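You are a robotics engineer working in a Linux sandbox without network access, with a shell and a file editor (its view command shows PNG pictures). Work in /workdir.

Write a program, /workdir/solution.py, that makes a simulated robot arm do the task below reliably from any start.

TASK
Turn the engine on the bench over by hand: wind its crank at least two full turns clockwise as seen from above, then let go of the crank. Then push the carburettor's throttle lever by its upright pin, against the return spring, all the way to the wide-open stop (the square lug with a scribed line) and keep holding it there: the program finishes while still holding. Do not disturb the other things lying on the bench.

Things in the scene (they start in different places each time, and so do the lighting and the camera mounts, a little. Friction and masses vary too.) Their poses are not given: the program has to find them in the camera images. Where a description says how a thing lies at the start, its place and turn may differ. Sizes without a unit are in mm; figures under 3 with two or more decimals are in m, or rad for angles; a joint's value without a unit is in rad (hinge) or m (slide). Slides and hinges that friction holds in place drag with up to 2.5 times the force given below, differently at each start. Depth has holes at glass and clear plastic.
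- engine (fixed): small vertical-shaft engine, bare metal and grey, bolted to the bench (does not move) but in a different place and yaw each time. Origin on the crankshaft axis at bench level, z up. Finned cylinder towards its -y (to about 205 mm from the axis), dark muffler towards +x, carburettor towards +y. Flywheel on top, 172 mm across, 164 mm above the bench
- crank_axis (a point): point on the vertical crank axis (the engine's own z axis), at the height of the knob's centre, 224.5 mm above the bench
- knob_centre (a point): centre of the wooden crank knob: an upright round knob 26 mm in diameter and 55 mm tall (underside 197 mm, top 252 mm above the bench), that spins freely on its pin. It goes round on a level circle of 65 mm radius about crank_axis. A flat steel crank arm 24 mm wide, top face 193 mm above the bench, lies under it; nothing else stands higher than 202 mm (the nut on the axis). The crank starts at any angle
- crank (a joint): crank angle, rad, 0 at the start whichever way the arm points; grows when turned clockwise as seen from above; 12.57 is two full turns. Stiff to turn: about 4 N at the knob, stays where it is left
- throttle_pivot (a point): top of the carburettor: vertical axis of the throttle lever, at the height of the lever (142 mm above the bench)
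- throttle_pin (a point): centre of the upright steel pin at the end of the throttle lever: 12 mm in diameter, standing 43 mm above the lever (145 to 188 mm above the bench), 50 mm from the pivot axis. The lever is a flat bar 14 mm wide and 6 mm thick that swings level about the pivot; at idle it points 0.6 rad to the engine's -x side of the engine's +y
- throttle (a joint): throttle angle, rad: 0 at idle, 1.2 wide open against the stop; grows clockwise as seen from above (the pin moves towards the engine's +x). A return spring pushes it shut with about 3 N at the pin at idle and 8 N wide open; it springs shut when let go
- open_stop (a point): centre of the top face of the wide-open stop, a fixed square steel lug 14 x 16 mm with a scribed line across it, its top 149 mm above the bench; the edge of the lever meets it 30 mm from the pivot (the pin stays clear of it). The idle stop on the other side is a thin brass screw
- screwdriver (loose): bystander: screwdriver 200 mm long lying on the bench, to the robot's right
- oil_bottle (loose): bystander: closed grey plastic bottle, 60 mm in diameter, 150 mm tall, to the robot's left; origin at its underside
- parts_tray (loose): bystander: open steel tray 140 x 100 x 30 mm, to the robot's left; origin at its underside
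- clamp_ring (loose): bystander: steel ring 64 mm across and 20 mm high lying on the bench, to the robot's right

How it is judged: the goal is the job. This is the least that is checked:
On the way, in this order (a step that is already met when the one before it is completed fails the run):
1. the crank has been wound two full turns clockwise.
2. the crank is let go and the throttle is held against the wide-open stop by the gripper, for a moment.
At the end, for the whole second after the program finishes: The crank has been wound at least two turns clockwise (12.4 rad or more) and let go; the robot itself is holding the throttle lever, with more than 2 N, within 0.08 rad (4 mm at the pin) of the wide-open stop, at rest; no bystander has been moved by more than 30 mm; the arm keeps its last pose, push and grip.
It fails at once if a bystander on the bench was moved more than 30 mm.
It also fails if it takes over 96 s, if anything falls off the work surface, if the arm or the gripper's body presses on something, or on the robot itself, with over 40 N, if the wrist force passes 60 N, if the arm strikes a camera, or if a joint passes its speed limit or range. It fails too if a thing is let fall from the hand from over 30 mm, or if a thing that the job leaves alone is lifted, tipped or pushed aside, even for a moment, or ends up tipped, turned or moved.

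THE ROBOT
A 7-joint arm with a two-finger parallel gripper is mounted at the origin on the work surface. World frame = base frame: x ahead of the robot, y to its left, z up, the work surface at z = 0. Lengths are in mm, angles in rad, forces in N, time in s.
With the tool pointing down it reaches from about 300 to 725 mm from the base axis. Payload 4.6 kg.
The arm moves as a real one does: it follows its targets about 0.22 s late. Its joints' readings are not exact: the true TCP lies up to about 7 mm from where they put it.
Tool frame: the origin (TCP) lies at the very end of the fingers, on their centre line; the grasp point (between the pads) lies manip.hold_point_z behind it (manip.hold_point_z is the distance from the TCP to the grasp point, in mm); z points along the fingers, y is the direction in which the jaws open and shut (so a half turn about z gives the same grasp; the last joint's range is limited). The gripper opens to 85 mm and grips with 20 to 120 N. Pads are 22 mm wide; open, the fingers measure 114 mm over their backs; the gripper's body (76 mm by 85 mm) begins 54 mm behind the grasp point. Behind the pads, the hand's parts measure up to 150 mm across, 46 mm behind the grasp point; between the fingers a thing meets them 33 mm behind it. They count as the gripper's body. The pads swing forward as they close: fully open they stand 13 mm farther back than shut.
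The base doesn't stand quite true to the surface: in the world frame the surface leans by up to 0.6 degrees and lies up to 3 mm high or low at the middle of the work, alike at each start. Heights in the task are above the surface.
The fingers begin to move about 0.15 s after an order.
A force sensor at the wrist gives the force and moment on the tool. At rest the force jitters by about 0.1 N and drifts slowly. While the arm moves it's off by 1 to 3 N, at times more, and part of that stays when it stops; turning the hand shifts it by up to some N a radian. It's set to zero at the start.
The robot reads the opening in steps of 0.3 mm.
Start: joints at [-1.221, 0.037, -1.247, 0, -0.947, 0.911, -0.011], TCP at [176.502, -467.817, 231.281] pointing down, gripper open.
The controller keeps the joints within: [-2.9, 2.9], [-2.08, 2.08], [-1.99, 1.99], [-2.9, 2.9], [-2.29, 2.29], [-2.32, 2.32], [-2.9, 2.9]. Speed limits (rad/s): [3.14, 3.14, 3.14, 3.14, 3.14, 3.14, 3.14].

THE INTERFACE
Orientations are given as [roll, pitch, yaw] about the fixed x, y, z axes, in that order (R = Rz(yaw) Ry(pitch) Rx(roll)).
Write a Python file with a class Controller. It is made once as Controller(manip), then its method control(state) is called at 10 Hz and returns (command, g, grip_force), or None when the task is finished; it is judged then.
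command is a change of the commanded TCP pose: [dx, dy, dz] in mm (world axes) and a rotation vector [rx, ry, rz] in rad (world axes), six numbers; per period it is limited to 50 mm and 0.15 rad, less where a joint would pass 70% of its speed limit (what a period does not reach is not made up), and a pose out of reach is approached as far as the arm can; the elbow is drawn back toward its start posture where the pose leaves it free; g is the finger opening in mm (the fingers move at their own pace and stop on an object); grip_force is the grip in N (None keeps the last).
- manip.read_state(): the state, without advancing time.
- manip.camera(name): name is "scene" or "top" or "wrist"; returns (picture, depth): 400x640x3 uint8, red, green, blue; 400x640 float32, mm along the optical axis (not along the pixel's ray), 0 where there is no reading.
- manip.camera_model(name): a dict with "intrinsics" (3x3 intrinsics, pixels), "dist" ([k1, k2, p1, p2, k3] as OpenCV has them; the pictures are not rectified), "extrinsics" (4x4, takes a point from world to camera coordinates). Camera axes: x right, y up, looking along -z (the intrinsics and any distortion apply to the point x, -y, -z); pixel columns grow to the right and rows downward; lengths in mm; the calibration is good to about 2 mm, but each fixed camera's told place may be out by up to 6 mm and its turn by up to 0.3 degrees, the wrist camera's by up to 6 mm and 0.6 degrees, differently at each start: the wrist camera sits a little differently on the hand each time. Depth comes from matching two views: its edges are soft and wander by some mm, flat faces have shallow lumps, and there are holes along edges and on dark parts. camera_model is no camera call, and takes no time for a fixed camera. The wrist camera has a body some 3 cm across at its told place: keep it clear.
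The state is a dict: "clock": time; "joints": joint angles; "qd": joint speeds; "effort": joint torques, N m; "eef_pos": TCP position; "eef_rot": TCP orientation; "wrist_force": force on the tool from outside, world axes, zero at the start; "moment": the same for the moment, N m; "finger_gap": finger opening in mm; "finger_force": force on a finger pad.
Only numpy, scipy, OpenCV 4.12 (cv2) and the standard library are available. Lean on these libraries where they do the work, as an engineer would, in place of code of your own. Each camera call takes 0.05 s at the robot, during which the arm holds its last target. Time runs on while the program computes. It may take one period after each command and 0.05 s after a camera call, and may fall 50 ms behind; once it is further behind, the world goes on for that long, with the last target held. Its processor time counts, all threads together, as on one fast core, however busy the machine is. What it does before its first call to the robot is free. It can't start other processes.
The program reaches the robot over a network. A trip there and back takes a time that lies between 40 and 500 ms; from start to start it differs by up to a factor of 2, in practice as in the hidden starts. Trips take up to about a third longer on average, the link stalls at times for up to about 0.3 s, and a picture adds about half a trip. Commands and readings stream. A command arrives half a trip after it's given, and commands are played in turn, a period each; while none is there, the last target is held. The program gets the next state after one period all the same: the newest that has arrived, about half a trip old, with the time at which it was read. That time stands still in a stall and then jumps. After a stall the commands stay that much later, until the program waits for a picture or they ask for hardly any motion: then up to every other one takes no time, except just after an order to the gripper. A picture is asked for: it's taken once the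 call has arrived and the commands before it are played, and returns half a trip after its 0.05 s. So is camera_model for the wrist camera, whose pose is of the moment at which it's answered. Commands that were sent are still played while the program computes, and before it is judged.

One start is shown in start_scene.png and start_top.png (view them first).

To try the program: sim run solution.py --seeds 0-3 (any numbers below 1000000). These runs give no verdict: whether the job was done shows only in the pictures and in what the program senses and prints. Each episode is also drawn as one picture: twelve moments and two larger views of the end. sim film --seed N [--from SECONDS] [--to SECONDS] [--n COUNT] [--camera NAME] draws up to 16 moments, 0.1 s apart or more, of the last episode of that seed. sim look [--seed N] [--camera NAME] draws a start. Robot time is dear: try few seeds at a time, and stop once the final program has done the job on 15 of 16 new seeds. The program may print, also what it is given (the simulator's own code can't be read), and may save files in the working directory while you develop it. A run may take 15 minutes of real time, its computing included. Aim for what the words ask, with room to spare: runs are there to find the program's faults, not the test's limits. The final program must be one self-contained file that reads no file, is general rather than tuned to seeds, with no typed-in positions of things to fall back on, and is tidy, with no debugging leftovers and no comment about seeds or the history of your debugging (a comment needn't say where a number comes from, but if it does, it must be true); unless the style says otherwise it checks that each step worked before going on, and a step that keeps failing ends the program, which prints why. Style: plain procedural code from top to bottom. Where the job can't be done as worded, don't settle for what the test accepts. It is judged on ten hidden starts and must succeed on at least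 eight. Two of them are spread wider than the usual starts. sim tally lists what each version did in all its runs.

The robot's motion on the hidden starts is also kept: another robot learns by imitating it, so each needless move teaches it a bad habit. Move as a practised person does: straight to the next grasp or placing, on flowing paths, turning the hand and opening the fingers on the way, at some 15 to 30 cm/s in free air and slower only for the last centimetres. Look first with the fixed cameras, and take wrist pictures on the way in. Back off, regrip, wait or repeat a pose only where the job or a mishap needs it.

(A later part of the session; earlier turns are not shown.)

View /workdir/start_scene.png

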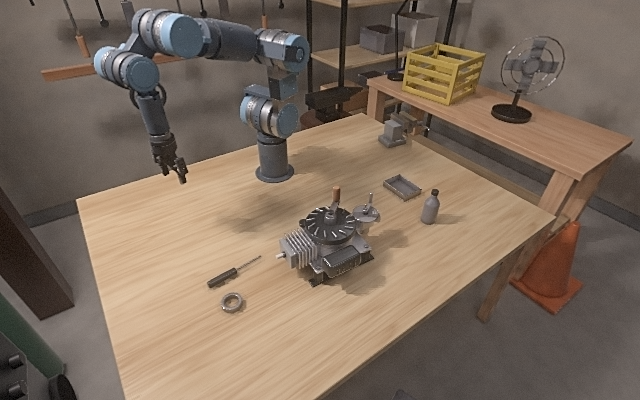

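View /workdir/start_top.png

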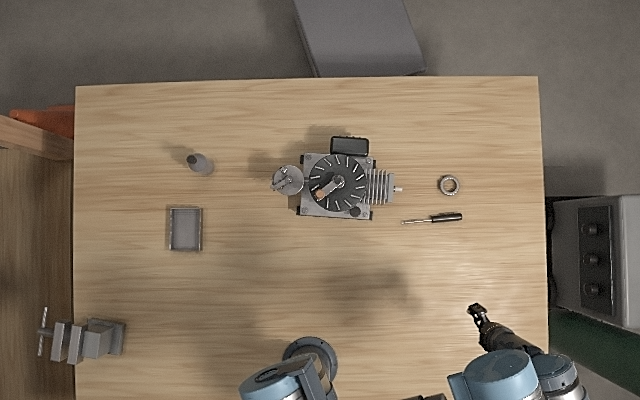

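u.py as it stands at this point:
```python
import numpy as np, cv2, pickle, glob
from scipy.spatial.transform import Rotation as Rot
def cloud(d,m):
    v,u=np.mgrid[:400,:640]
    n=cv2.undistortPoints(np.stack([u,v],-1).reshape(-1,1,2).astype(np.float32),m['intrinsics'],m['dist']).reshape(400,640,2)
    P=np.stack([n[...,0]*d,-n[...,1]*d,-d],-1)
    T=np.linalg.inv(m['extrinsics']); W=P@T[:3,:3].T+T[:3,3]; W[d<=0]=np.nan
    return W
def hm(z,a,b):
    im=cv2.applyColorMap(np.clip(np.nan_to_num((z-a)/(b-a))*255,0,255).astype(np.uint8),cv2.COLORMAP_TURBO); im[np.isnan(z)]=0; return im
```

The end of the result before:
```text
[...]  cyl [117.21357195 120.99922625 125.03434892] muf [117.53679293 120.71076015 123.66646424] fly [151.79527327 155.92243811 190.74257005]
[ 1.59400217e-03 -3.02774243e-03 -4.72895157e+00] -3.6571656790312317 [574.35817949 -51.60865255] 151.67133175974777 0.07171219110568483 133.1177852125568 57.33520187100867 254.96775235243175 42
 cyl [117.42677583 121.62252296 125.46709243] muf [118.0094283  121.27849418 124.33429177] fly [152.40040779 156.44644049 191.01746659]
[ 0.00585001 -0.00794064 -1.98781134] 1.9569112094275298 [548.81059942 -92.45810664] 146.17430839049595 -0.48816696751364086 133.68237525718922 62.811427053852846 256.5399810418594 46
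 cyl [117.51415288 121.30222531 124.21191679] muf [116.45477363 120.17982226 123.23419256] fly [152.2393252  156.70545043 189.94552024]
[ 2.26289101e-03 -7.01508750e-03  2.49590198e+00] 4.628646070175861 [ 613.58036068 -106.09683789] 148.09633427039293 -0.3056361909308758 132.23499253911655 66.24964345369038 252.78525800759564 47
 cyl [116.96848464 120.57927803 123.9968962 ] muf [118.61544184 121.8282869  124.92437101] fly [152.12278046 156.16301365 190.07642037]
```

```bash
cd /workdir; cat > probe1.py <<'E'
import numpy as np, pickle, cv2
from scipy.spatial.transform import Rotation as Rot
def cloud(d,m):
    v,u=np.mgrid[:400,:640]
    n=cv2.undistortPoints(np.stack([u,v],-1).reshape(-1,1,2).astype(np.float32),m['intrinsics'],m['dist']).reshape(400,640,2)
    P=np.stack([n[...,0]*d,-n[...,1]*d,-d],-1)
    T=np.linalg.inv(m['extrinsics']); W=P@T[:3,:3].T+T[:3,3]
    return W[d>0]
class Controller:
    def __init__(s, m): s.m=m; s.g=s.run(); s.log=[]; s.pics=[]
    def control(s, st):
        s.st=st; c=next(s.g,None)
        s.log.append((st,s.p.copy()))
        if c is None: pickle.dump((s.log,s.pics),open('d/p1_%d.pkl'%s.id,'wb'))
        return c
    def go(s,t,n,g,w=0):
        a=s.p.copy()
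        for i in range(1,n+w+1):
            u=min(i/n,1); q=a+(np.array(t)-a)*(3*u*u-2*u**3); d=q-s.p; s.p=q
            yield [*d[:3],0,0,d[3]],g,20
    def pic(s,n='wrist'):
        s.pics.append((*s.m.camera(n),s.m.camera_model(n),s.m.read_state())); return s.pics[-1]
    def run(s):
        s.p=np.r_[s.st['eef_pos'],s.st['eef_rot'][2]]
        c,d,m,_=s.pic('top'); P=cloud(d,m)
        B=P[(abs(P[:,2])<20)][::10]
        a=np.linalg.lstsq(np.c_[B[:,:2],np.ones(len(B))],B[:,2],rcond=None)[0]
        P[:,2]-=P[:,:2]@a[:2]+a[2]
        F=P[(P[:,2]>150)&(P[:,2]<205)&(P[:,0]>300)&(abs(P[:,1])<300)]
        c0=np.median(F[:,:2],0); s.id=int(c0[0])
        k=P[(np.linalg.norm(P[:,:2]-c0,axis=1)<95)&(P[:,2]>235)].mean(0)
        print(c0,k)
        yield from s.go([c0[0]-30,c0[1]-30,310,-0.9],30,60,4); s.pic()
        yield from s.go([k[0],k[1],280,-0.9],10,60,4); s.pic()
        r=np.linalg.norm(P[:,:2]-c0,axis=1)
        C=P[(r>105)&(r<220)&(P[:,2]>125)&(P[:,1]>c0[1]+60)]
        v=C[:,:2].mean(0)-c0; e=np.arctan2(v[1],v[0])
        pin=c0+145*np.array([np.cos(e),np.sin(e)])+50*np.array([np.cos(e+.6),np.sin(e+.6)])
        yield from s.go([*pin,280,e+.6-np.pi],12,40,0)
        yield from s.go([*pin,215,e+.6-np.pi],7,40,4); s.pic()
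E
sim run probe1.py --seeds 0-2
cat > v3.py <<'E'
from u import *
rows=[]
for f in sorted(glob.glob('d/p1*')):
    log,pics=pickle.load(open(f,'rb'))
    rows.append(np.hstack([p[0][...,::-1] for p in pics[1:]]))
    rows.append(np.hstack([hm(cloud(p[1],p[2])[...,2],100,330 if i<2 else 230) for i,p in enumerate(pics[1:])]))
    for st,p in log[::4]: print(round(st['clock'],2),p.round(1),(st['eef_pos']-p[:3]).round(1),st['wrist_force'].round(1),st['joints'].round(2),round(st['finger_gap'],1))
cv2.imwrite('a.png',np.vstack(rows[:4]))
E
python3 v3.py
```

View /workdir/a.png

```text
seed 0: ran (9.3 s, 0.07 s of it while the program computed)
  peaks (forces smoothed over 0.04 s; joint_speed as a share of its limit): {'wrist_N': 0.62, 'joint_speed': 0.22}
  printed:
    [ 612.61312492 -106.41061325] [640.68238751 -45.64441528 245.99680886]
seed 1: ran (9.31 s, 0.07 s of it while the program computed)
  peaks (forces smoothed over 0.04 s; joint_speed as a share of its limit): {'wrist_N': 0.68, 'joint_speed': 0.19}
  printed:
    [569.91117744 -46.95120466] [624.75681745 -78.94548971 245.61090064]
seed 2: ran (9.16 s, 0.06 s of it while the program computed)
  peaks (forces smoothed over 0.04 s; joint_speed as a share of its limit): {'wrist_N': 0.71, 'joint_speed': 0.33}
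  printed:
    [551.03200542 -92.41745064] [486.41263079 -85.98470501 247.70672349]
seed 0 drawn, picture: /workdir/pics/film_7_0.png
seed 1 drawn, picture: /workdir/pics/film_7_1.png
seed 2 drawn, picture: /workdir/pics/film_7_2.png
3 run
0.0 [ 177.6 -466.5  231.3   -1.2] [-1.1 -1.1 -0.3] [0. 0. 0.] [-1.22  0.04 -1.25  0.   -0.95  0.91 -0.01] 85.4
0.56 [ 202.  -442.   236.9   -1.2] [-22.1 -22.4  -4.6] [ 0. -0.  0.] [-1.21  0.03 -1.25  0.   -0.95  0.91 -0.01] 60.6
0.96 [ 250.9 -393.1  248.1   -1.1] [-44.4 -45.1  -9.9] [-0.3 -0.2  0.9] [-1.14 -0.01 -1.27  0.   -0.97  0.9   0.04] 60.1
1.36 [ 314.5 -329.3  262.7   -1.1] [-57.5 -59.7 -13.1] [-0.7 -0.7 -1.3] [-1.   -0.06 -1.3   0.   -1.    0.9   0.14] 60.1
1.76 [ 383.  -260.7  278.4   -1. ] [-62.5 -64.1 -15. ] [ 0.8 -1.3 -0.4] [-0.8  -0.09 -1.28  0.   -1.02  0.92  0.28] 60.1
2.16 [ 446.6 -197.   292.9   -1. ] [-58.9 -59.5 -13.7] [0.1 0.4 0.1] [-0.6  -0.05 -1.22  0.   -1.01  0.97  0.42] 60.1
2.56 [ 495.5 -148.   304.2   -0.9] [-45.7 -45.9 -10.5] [0.1 0.  0.7] [-0.42  0.03 -1.12  0.   -0.96  1.03  0.54] 60.1
2.96 [ 519.9 -123.5  309.7   -0.9] [-22.9 -23.2  -5.1] [-0.   0.   0.3] [-0.3   0.13 -1.01  0.   -0.91  1.09  0.62] 60.1
3.36 [ 521.  -122.4  310.    -0.9] [-2.1 -2.4 -0.3] [0.2 0.1 0.3] [-0.25  0.18 -0.95  0.   -0.88  1.13  0.66] 60.1
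3.95 [ 513.6 -114.5  303.5   -0.9] [ 7.5 -8.   6.7] [0.2 0.2 0.2] [-0.24  0.18 -0.94  0.   -0.88  1.13  0.66] 60.1
4.35 [493.9 -93.9 286.5  -0.9] [ 17.8 -18.7  15.6] [-0.1  0.2 -0.1] [-0.23  0.14 -1.    0.   -0.9   1.1   0.67] 60.1
4.75 [486.4 -86.  280.   -0.9] [ 6.8 -7.2  6.2] [0.2 0.3 0.1] [-0.2   0.06 -1.11  0.   -0.94  1.03  0.7 ] 60.1
5.15 [488.9 -82.6 280.   -0.9] [-2.1 -3.9  0.5] [-0.   0.1 -0.1] [-0.19  0.04 -1.14  0.   -0.95  1.01  0.71] 60.1
5.74 [533.3 -21.2 280.   -1.1] [-40.4 -55.8   0. ] [ 0.3 -0.6  0.3] [-0.17  0.05 -1.13 -0.   -0.95  1.01  0.76] 40.0
6.14 [591.6  59.3 280.   -1.4] [-52.8 -74.4   0.3] [-0.7 -0.2 -0.1] [-0.04  0.18 -1.01 -0.   -0.88  1.07  1.09] 40.0
6.54 [611.   86.2 276.4  -1.4] [-17.8 -25.8   3.7] [ 1.4 -0.3 -0. ] [ 0.09  0.37 -0.82 -0.   -0.77  1.18  1.46] 40.0
6.94 [611.   86.2 227.9  -1.4] [-0.6 -1.3 43.6] [0.3 0.  1. ] [ 0.13  0.43 -0.77 -0.   -0.73  1.21  1.57] 40.0
7.34 [611.   86.2 215.   -1.4] [ 0.1 -0.3 11.9] [-1.  -0.1 -0.4] [ 0.13  0.41 -0.88 -0.   -0.74  1.11  1.58] 40.0
0.0 [ 177.6 -466.4  231.3   -1.2] [-1.2 -1.3 -0.3] [0. 0. 0.] [-1.22  0.04 -1.25  0.   -0.95  0.91 -0.01] 85.4
0.59 [ 203.4 -438.7  236.9   -1.2] [-24.1 -26.2  -4.7] [-0.3 -0.1 -0.1] [-1.21  0.03 -1.25  0.   -0.95  0.91 -0.01] 62.7
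0.99 [ 255.  -383.2  248.1   -1.1] [-48.5 -52.8 -10.3] [-0.1 -0.5 -0. ] [-1.14 -0.02 -1.28  0.   -0.98  0.9   0.04] 60.1
1.39 [ 322.1 -311.1  262.7   -1.1] [-63.4 -69.8 -13.6] [ 0.8  0.4 -0.3] [-0.99 -0.08 -1.31  0.   -1.01  0.9   0.15] 60.1
1.79 [ 394.3 -233.5  278.4   -1. ] [-68.8 -75.8 -15.6] [-0.9  1.   0.3] [-0.77 -0.11 -1.3   0.   -1.03  0.91  0.31] 60.1
2.19 [ 461.4 -161.3  292.9   -1. ] [-64.9 -70.6 -14.3] [ 1.3  1.7 -0.4] [-0.54 -0.07 -1.24  0.   -1.02  0.96  0.48] 60.1
2.59 [ 513.  -105.9  304.2   -0.9] [-50.6 -54.8 -11. ] [0.7 1.5 0. ] [-0.35  0.03 -1.12  0.   -0.96  1.03  0.62] 60.1
2.99 [538.7 -78.2 309.7  -0.9] [-26.1 -27.9  -5.5] [ 0.1  0.6 -0.1] [-0.21  0.14 -0.99  0.   -0.9   1.1   0.71] 60.1
3.39 [539.9 -77.  310.   -0.9] [-2.6 -3.  -0.4] [0.8 0.7 0. ] [-0.16  0.21 -0.92  0.   -0.86  1.15  0.74] 60.1
4.03 [558.2 -77.4 303.5  -0.9] [-18.2   0.2   6.7] [ 0.1  0.6 -0.1] [-0.15  0.22 -0.91  0.   -0.86  1.15  0.75] 60.1
4.42 [606.4 -78.5 286.5  -0.9] [-44.8   0.8  16.3] [0.5 0.1 0.8] [-0.15  0.28 -0.86  0.   -0.82  1.18  0.75] 60.1
4.83 [624.8 -78.9 280.   -0.9] [-18.    0.2   6.5] [ 1.   1.1 -0.3] [-0.14  0.43 -0.75  0.   -0.73  1.24  0.76] 60.1
5.22 [623.  -74.7 280.   -0.9] [ 1.  -4.4  0.6] [0.7 0.9 0.2] [-0.14  0.49 -0.7   0.   -0.69  1.27  0.76] 60.1
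5.85 [590.5   2.6 280.   -0.9] [ 30.2 -71.1   0.3] [ 0.9  0.2 -0.1] [-0.12  0.47 -0.72  0.   -0.7   1.25  0.78] 40.0
6.25 [547.9 104.  280.   -0.9] [ 40.6 -93.7   0.7] [0.8 1.4 0.9] [ 0.01  0.34 -0.86  0.   -0.78  1.17  0.92] 40.0
6.65 [533.6 137.9 276.4  -0.9] [ 14.4 -32.4   4.3] [0.4 0.3 0. ] [ 0.18  0.24 -0.96  0.   -0.83  1.11  1.1 ] 40.0
7.05 [533.6 137.9 227.9  -0.9] [ 0.9 -1.5 44.5] [1.  0.7 0.1] [ 0.24  0.21 -1.    0.   -0.85  1.08  1.17] 40.0
7.45 [533.6 137.9 215.   -0.9] [ 0.1 -0.3 13.4] [1.  0.7 0.4] [ 0.24  0.19 -1.11  0.   -0.85  0.99  1.17] 40.0
0.0 [ 177.8 -466.6  231.3   -1.2] [-1.3 -1.1 -0.3] [0. 0. 0.] [-1.22  0.04 -1.25  0.   -0.95  0.91 -0.01] 85.4
0.58 [ 206.5 -443.1  236.9   -1.2] [-26.9 -22.4  -4.7] [-1.  -0.  -0.7] [-1.21  0.03 -1.25  0.   -0.95  0.91 -0.01] 61.7
0.98 [ 264.2 -396.1  248.1   -1.1] [-54.3 -44.9 -10.3] [-0.9 -0.5 -0.7] [-1.14  0.   -1.26  0.   -0.97  0.91  0.05] 60.1
1.38 [ 339.2 -334.9  262.7   -1.1] [-71.2 -59.3 -14.3] [-0.2  0.9 -0. ] [-0.99 -0.03 -1.27  0.   -0.99  0.92  0.15] 60.1
1.78 [ 419.9 -269.1  278.4   -1. ] [-77.8 -64.  -15.3] [-2.3  0.5 -0.5] [-0.78 -0.02 -1.23  0.   -0.99  0.95  0.3 ] 60.1
2.18 [ 494.9 -208.   292.9   -1. ] [-72.8 -60.  -14.2] [-1.9  0.4 -0.4] [-0.58  0.06 -1.13  0.   -0.95  1.01  0.45] 60.1
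2.58 [ 552.5 -160.9  304.2   -0.9] [-56.6 -46.5 -10.9] [-1.4  0.1  0.1] [-0.41  0.18 -0.98  0.   -0.88  1.1   0.56] 60.1
2.98 [ 581.3 -137.5  309.7   -0.9] [-29.1 -23.5  -5.6] [-1.2 -0.4  0.3] [-0.29  0.31 -0.83  0.   -0.81  1.19  0.63] 60.1
3.38 [ 582.6 -136.4  310.    -0.9] [-3.  -2.5 -0.4] [-1.5  0.1 -0.3] [-0.24  0.39 -0.74  0.   -0.76  1.26  0.66] 60.1
4.01 [ 595.2 -116.8  303.5   -0.9] [-12.4 -19.6   6.7] [-1.6  0.2 -0.1] [-0.24  0.4  -0.73  0.   -0.75  1.27  0.66] 60.1
4.41 [628.1 -65.2 286.5  -0.9] [-30.6 -48.4  16.1] [-2.1  0.5  0.3] [-0.2   0.43 -0.72  0.   -0.73  1.27  0.7 ] 60.1
4.8 [640.7 -45.6 280.   -0.9] [-12.7 -20.5   6.9] [-1.5 -0.  -0.5] [-0.11  0.5  -0.67  0.   -0.68  1.29  0.79] 60.1
5.21 [640.7 -43.2 280.   -0.9] [-0.5 -3.6  0.6] [-1.5 -0.2 -0.2] [-0.08  0.53 -0.65  0.   -0.65  1.31  0.82] 60.1
5.84 [641.5   1.5 280.   -1. ] [ -0.5 -41.4   0.2] [-0.9 -0.8 -0.2] [-0.07  0.54 -0.65  0.   -0.65  1.31  0.85] 40.0
6.24 [642.4  60.  280.   -1.2] [ -0.8 -55.9   0.3] [-1.5 -0.1  0.4] [-0.    0.53 -0.65  0.   -0.65  1.31  1.05] 40.0
6.64 [642.8  79.6 276.4  -1.3] [ -0.3 -20.    3.6] [ 0.3 -0.1  0.1] [ 0.08  0.55 -0.63  0.   -0.64  1.32  1.3 ] 40.0
7.04 [642.8  79.6 227.9  -1.3] [ 0.8 -0.9 44.7] [ 0.4 -0.1  0.7] [ 0.11  0.55 -0.65  0.   -0.64  1.31  1.39] 40.0
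7.44 [642.8  79.6 215.   -1.3] [ 0.2 -0.3 13.4] [-0.1  0.6 -0.6] [ 0.11  0.52 -0.76  0.   -0.66  1.2   1.4 ] 40.0
```

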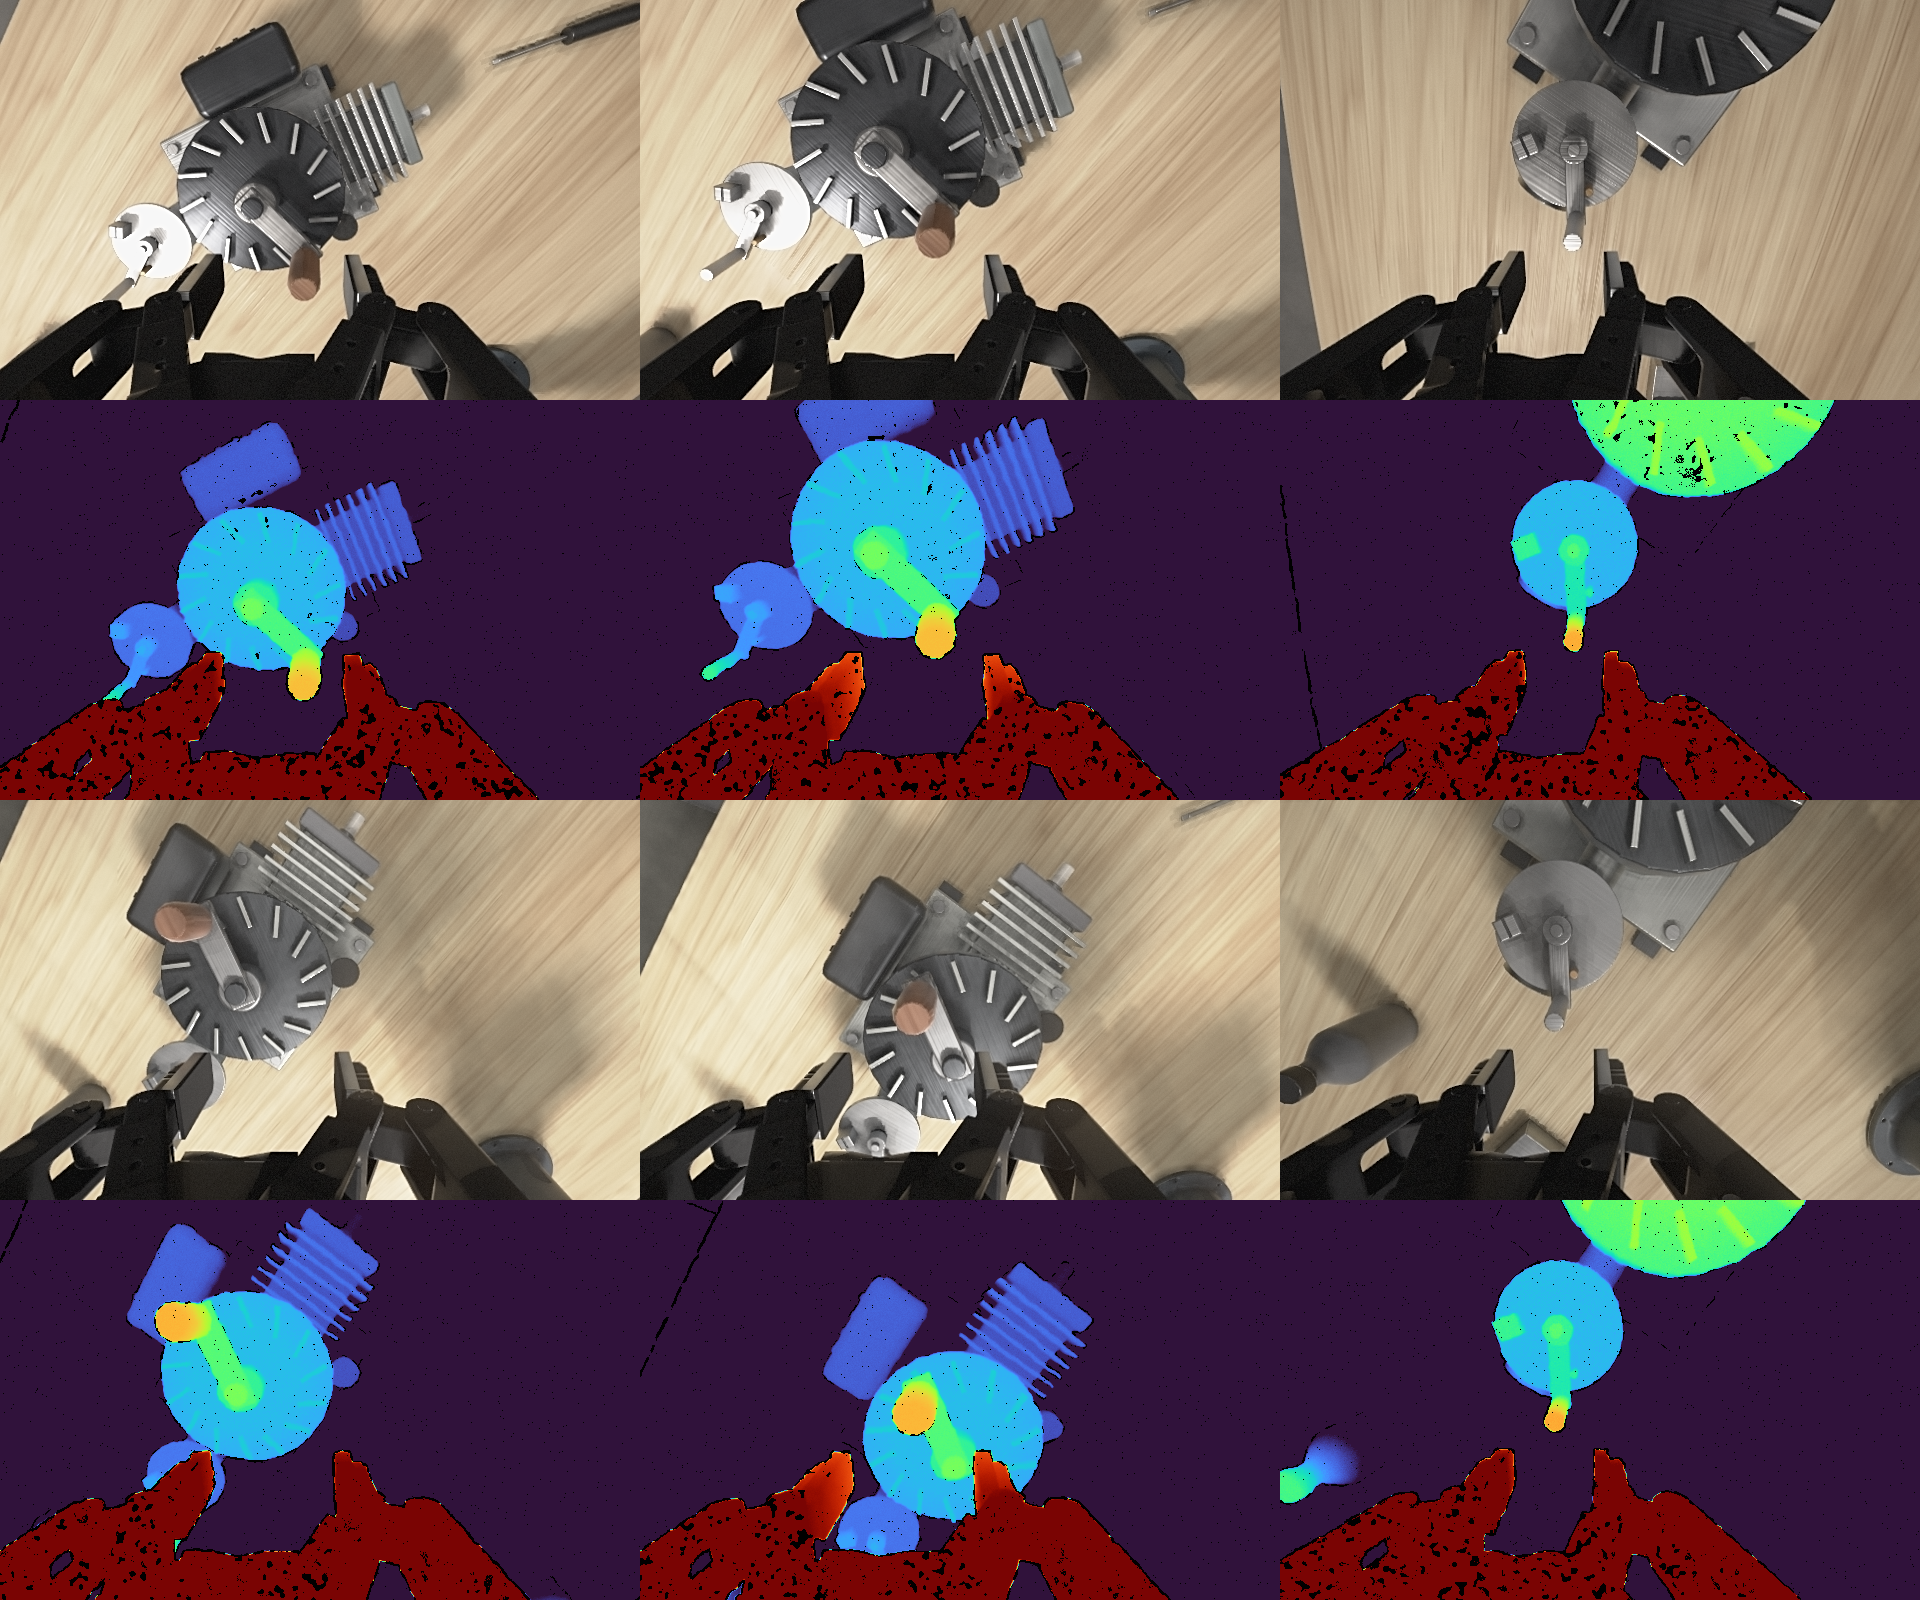

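```bash
cd /workdir; cat > v4.py <<'E'
from u import *
from scipy.optimize import least_squares
from scipy import ndimage as ni
np.set_printoptions(precision=1,suppress=True)
def rim(W,mask,c,r):
    m=ni.binary_fill_holes(mask); e=m&~ni.binary_erosion(m,border_value=1); Q=W[e][:,:2]; Q=Q[np.isfinite(Q[:,0])]
    x=np.r_[c,r]
    for t in (20,6,3):
        q=Q[abs(np.linalg.norm(Q-x[:2],axis=1)-x[2])<t]
        x=least_squares(lambda x:np.linalg.norm(q-x[:2],axis=1)-x[2],x,loss='cauchy').x
    return x,len(q)
ims=[]
for f in sorted(glob.glob('d/p1*')):
    log,pics=pickle.load(open(f,'rb')); print(f); row=[]
    for i,(c,d,m,st) in enumerate(pics[1:]):
        W=cloud(d,m); Z=W[...,2]
        R=Rot.from_euler('xyz',st['eef_rot']).as_matrix(); T=(W-st['eef_pos'])@R
        F=T[(T[...,2]<12)&(T[...,2]>-45)&(abs(T[...,1])<60)]
        im=np.zeros((720,600,3),np.uint8)
        for p in F:
            cv2.circle(im,(int(300+p[1]*6),int(300+p[2]*6)),0,tuple(int(v) for v in hm(np.array([[p[0]]]),-15,20)[0,0]))
            if p[2]>-30: cv2.circle(im,(int(300+p[1]*6),int(550-p[0]*6)),0,(255,255,255))
        cv2.line(im,(300,0),(300,720),(0,0,255));cv2.line(im,(0,300),(600,300),(0,0,255));cv2.line(im,(0,550-66),(600,550-66),(0,0,255));cv2.line(im,(0,550+66),(600,550+66),(0,0,255))
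        row.append(im)
        B=W[abs(Z)<12][::20]; a=least_squares(lambda a:B[:,:2]@a[:2]+a[2]-B[:,2],[0,0,0],loss='cauchy').x
        print(' plane',a[:2]*1000,round(a@[*st['eef_pos'][:2],1],1))
        if i<2:
            K=W[(Z>235)&(Z<265)&(T[...,2]>18)]; top=np.percentile(K[:,2],70); K=K[abs(K[:,2]-top)<3]; kc=np.median(K[:,:2],0);K=K[np.linalg.norm(K[:,:2]-kc,axis=1)<18]
            mk=(Z>146)&(Z<172); x,n=rim(W,mk,np.median(W[(Z>197)&(Z<210)][:,:2],0) if 0 else W[mk][:,:2].mean(0),86)
            print(' knob',K.mean(0),cv2.minEnclosingCircle(K[:,:2].astype('f4')),'fly',x,n,np.median(Z[mk]).round(1),'R',np.linalg.norm(K.mean(0)[:2]-x[:2]))
            ax=x[:2]
        else:
            near=np.linalg.norm(W[...,:2]-st['eef_pos'][:2],axis=-1)<20
            K=W[near&(Z>175)&(Z<200)]; top=np.percentile(K[:,2],70); K=K[abs(K[:,2]-top)<3]
            mk=(Z>122)&(Z<142)&(np.linalg.norm(W[...,:2]-ax,axis=-1)>95); x,n=rim(W,mk,W[mk][:,:2].mean(0),46)
            v=K.mean(0)[:2]-x[:2]; w=x[:2]-ax
            r=np.linalg.norm(W[...,:2]-x[:2],axis=-1); z0=np.median(Z[mk])
            print(' pin',K.mean(0),'carb',x,n,z0,'L',np.linalg.norm(v),'D',np.linalg.norm(w),'ang',np.arctan2(*v[::-1])-np.arctan2(*w[::-1]), 'nut',W[(r<12)&(Z>z0+15)].mean(0),Z[r<8].max())
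    ims.append(np.hstack(row))
cv2.imwrite('a.png',np.vstack(ims))
E
python3 v4.py
```

View /workdir/a.png

```text
d/p1_551.pkl
 plane [ 13.3 -16.2] 1.0
 knob [482.8 -88.5 251.2] ((482.2621765136719, -87.8335189819336), 10.72826099395752) fly [547.1 -96.7  84.1] 416 156.4 R 64.78270077976882
 plane [ 13.5 -15.7] 0.2
 knob [481.6 -87.8 251.7] ((481.1285400390625, -87.07978057861328), 10.7166748046875) fly [547.1 -95.8  84.9] 502 156.5 R 66.00069113930304
 plane [13.6 -9.7] -0.5
 pin [606.9  86.2 189.1] carb [615.1  37.3  46.3] 336 131.9659298165012 L 49.52932160877993 D 149.47050052384853 ang 0.6379497747677496 nut [614.4  37.6 150. ] 155.5556692557602
d/p1_569.pkl
 plane [17.6 -8.2] 1.8
 knob [638.3 -84.9 255.5] ((638.777587890625, -84.54156494140625), 10.956947326660156) fly [584.5 -53.   84.7] 430 157.8 R 62.47653675786913
 plane [17.5 -8.1] 2.5
 knob [639.4 -85.9 254.8] ((639.3876342773438, -85.38584899902344), 11.189489364624023) fly [584.2 -53.9  84.9] 411 156.9 R 63.86451439075915
 plane [18.3 -3. ] -0.3
 pin [545.8 132.3 189.9] carb [577.9  93.7  46.2] 331 132.71955419306474 L 50.249610603479404 D 147.7051866143904 ang 0.6513646830317021 nut [576.7  93.2 150.8] 156.1258666053073
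d/p1_612.pkl
 plane [22.3 -6.2] 3.2
 knob [639.3 -48.  255.9] ((639.397216796875, -46.12751770019531), 11.419085502624512) fly [ 616.1 -106.    84.8] 417 159.5 R 62.48977818167031
 plane [23.  -4.2] 2.8
 knob [641.2 -46.8 255.1] ((640.7984619140625, -46.32948303222656), 11.079023361206055) fly [ 616.3 -106.    85.2] 488 158.2 R 64.13109748071281
 plane [25.6 -4.3] 1.6
 pin [641.7  81.8 191.8] carb [659.1  34.9  46.2] 305 134.56636788503954 L 50.00655921536031 D 147.22115518736342 ang 0.6490295304205638 nut [658.2  34.9 152.7] 158.0880038169915
```

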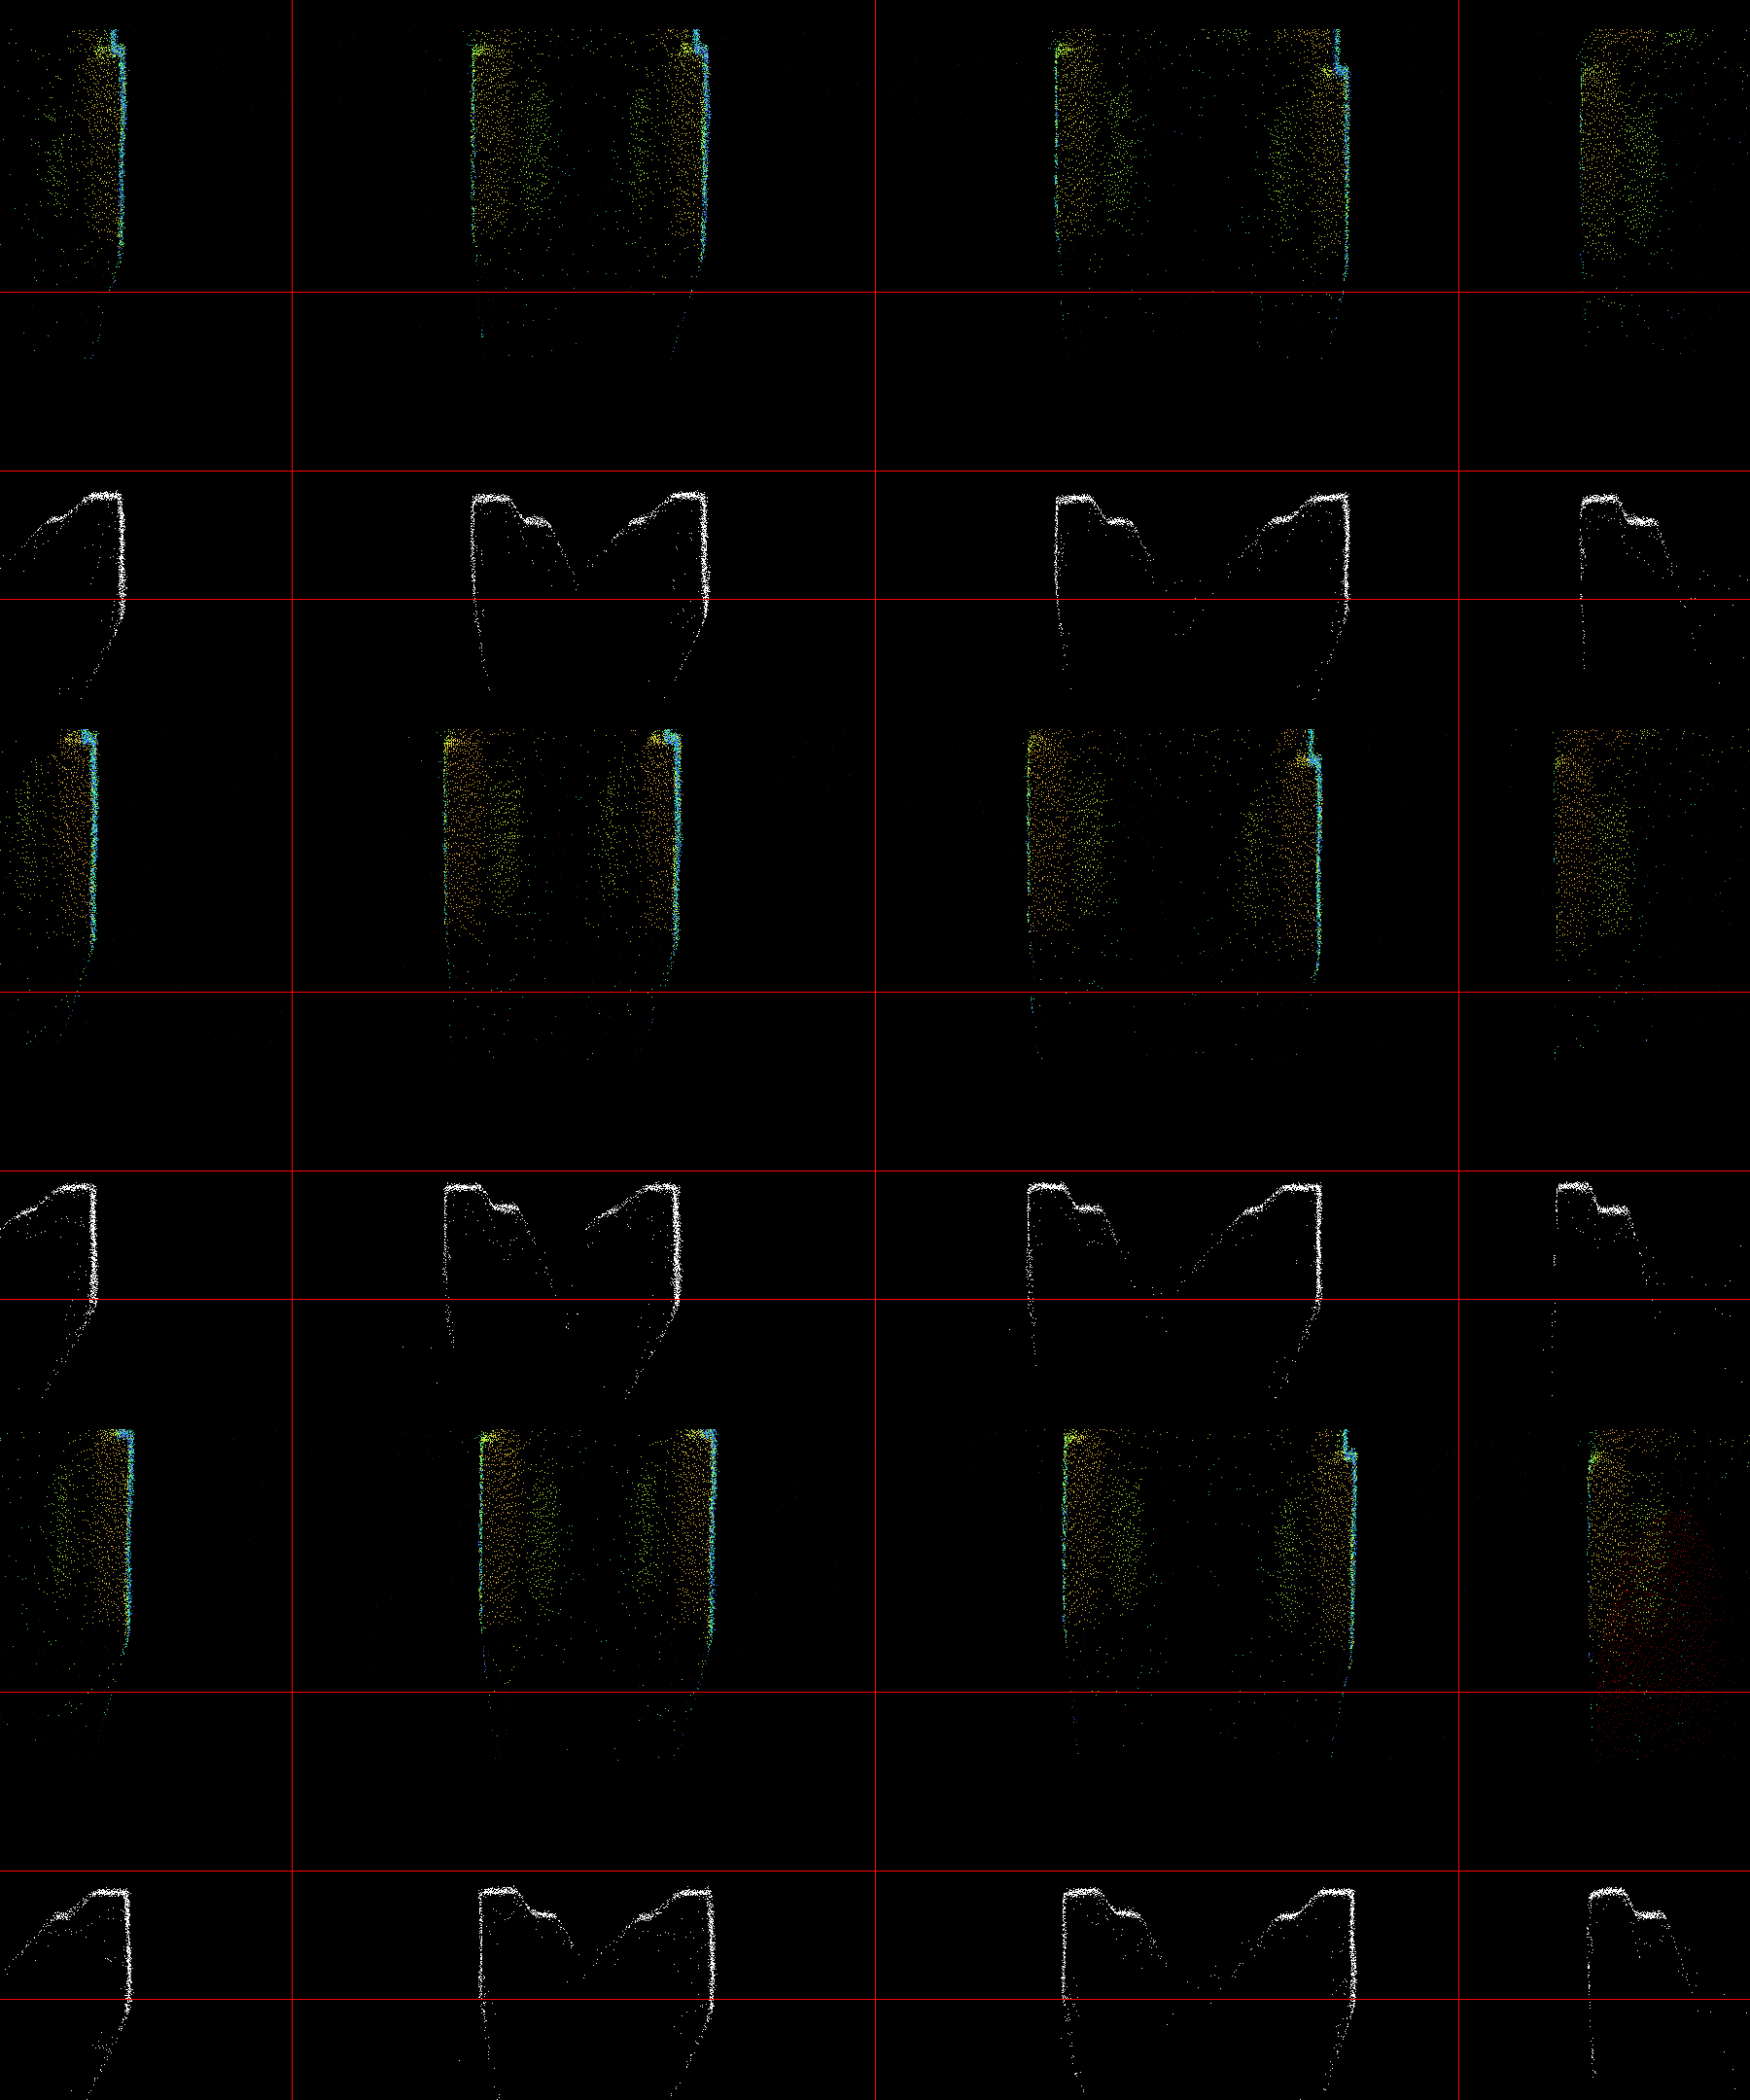

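```bash
cd /workdir; cat > v5.py <<'E'
from u import *
from scipy.optimize import least_squares
from scipy import signal
for f in sorted(glob.glob('d/p1*')):
    log,_=pickle.load(open(f,'rb')); log=log[:34]
    t=np.array([s['clock'] for s,p in log]); y=np.array([s['eef_pos'][1] for s,p in log]); c=np.array([p[1] for s,p in log])-y[0]; y=y-y[0]
    T=np.arange(0,4,.002)
    def r(x):
        u=np.interp(T,x[0]+.1*np.arange(35),np.r_[0,c])
        return np.interp(t,T,signal.lsim(([1],[x[2],x[1],1]),u,T)[1])-y
    s=least_squares(r,[.3,.1,.002],bounds=([0,0,1e-5],[1,1,1])); print(s.x,s.fun.std(),'shrink/w2',s.x[1]**2/2-s.x[2], t[:4])
E
python3 v5.py
```

```text
[3.11999979e-01 1.20781594e-01 1.26014082e-05] 0.17555175825770372 shrink/w2 0.007281495284930381 [0.     0.2583 0.3583 0.4583]
[3.61999973e-01 1.21084166e-01 2.25792750e-05] 0.1632170347459024 shrink/w2 0.007308108328737201 [0.     0.2917 0.3917 0.4917]
[3.62000062e-01 1.12847404e-01 3.68466817e-05] 0.16824926749639163 shrink/w2 0.006330421651981098 [0.     0.2833 0.375  0.4833]
```

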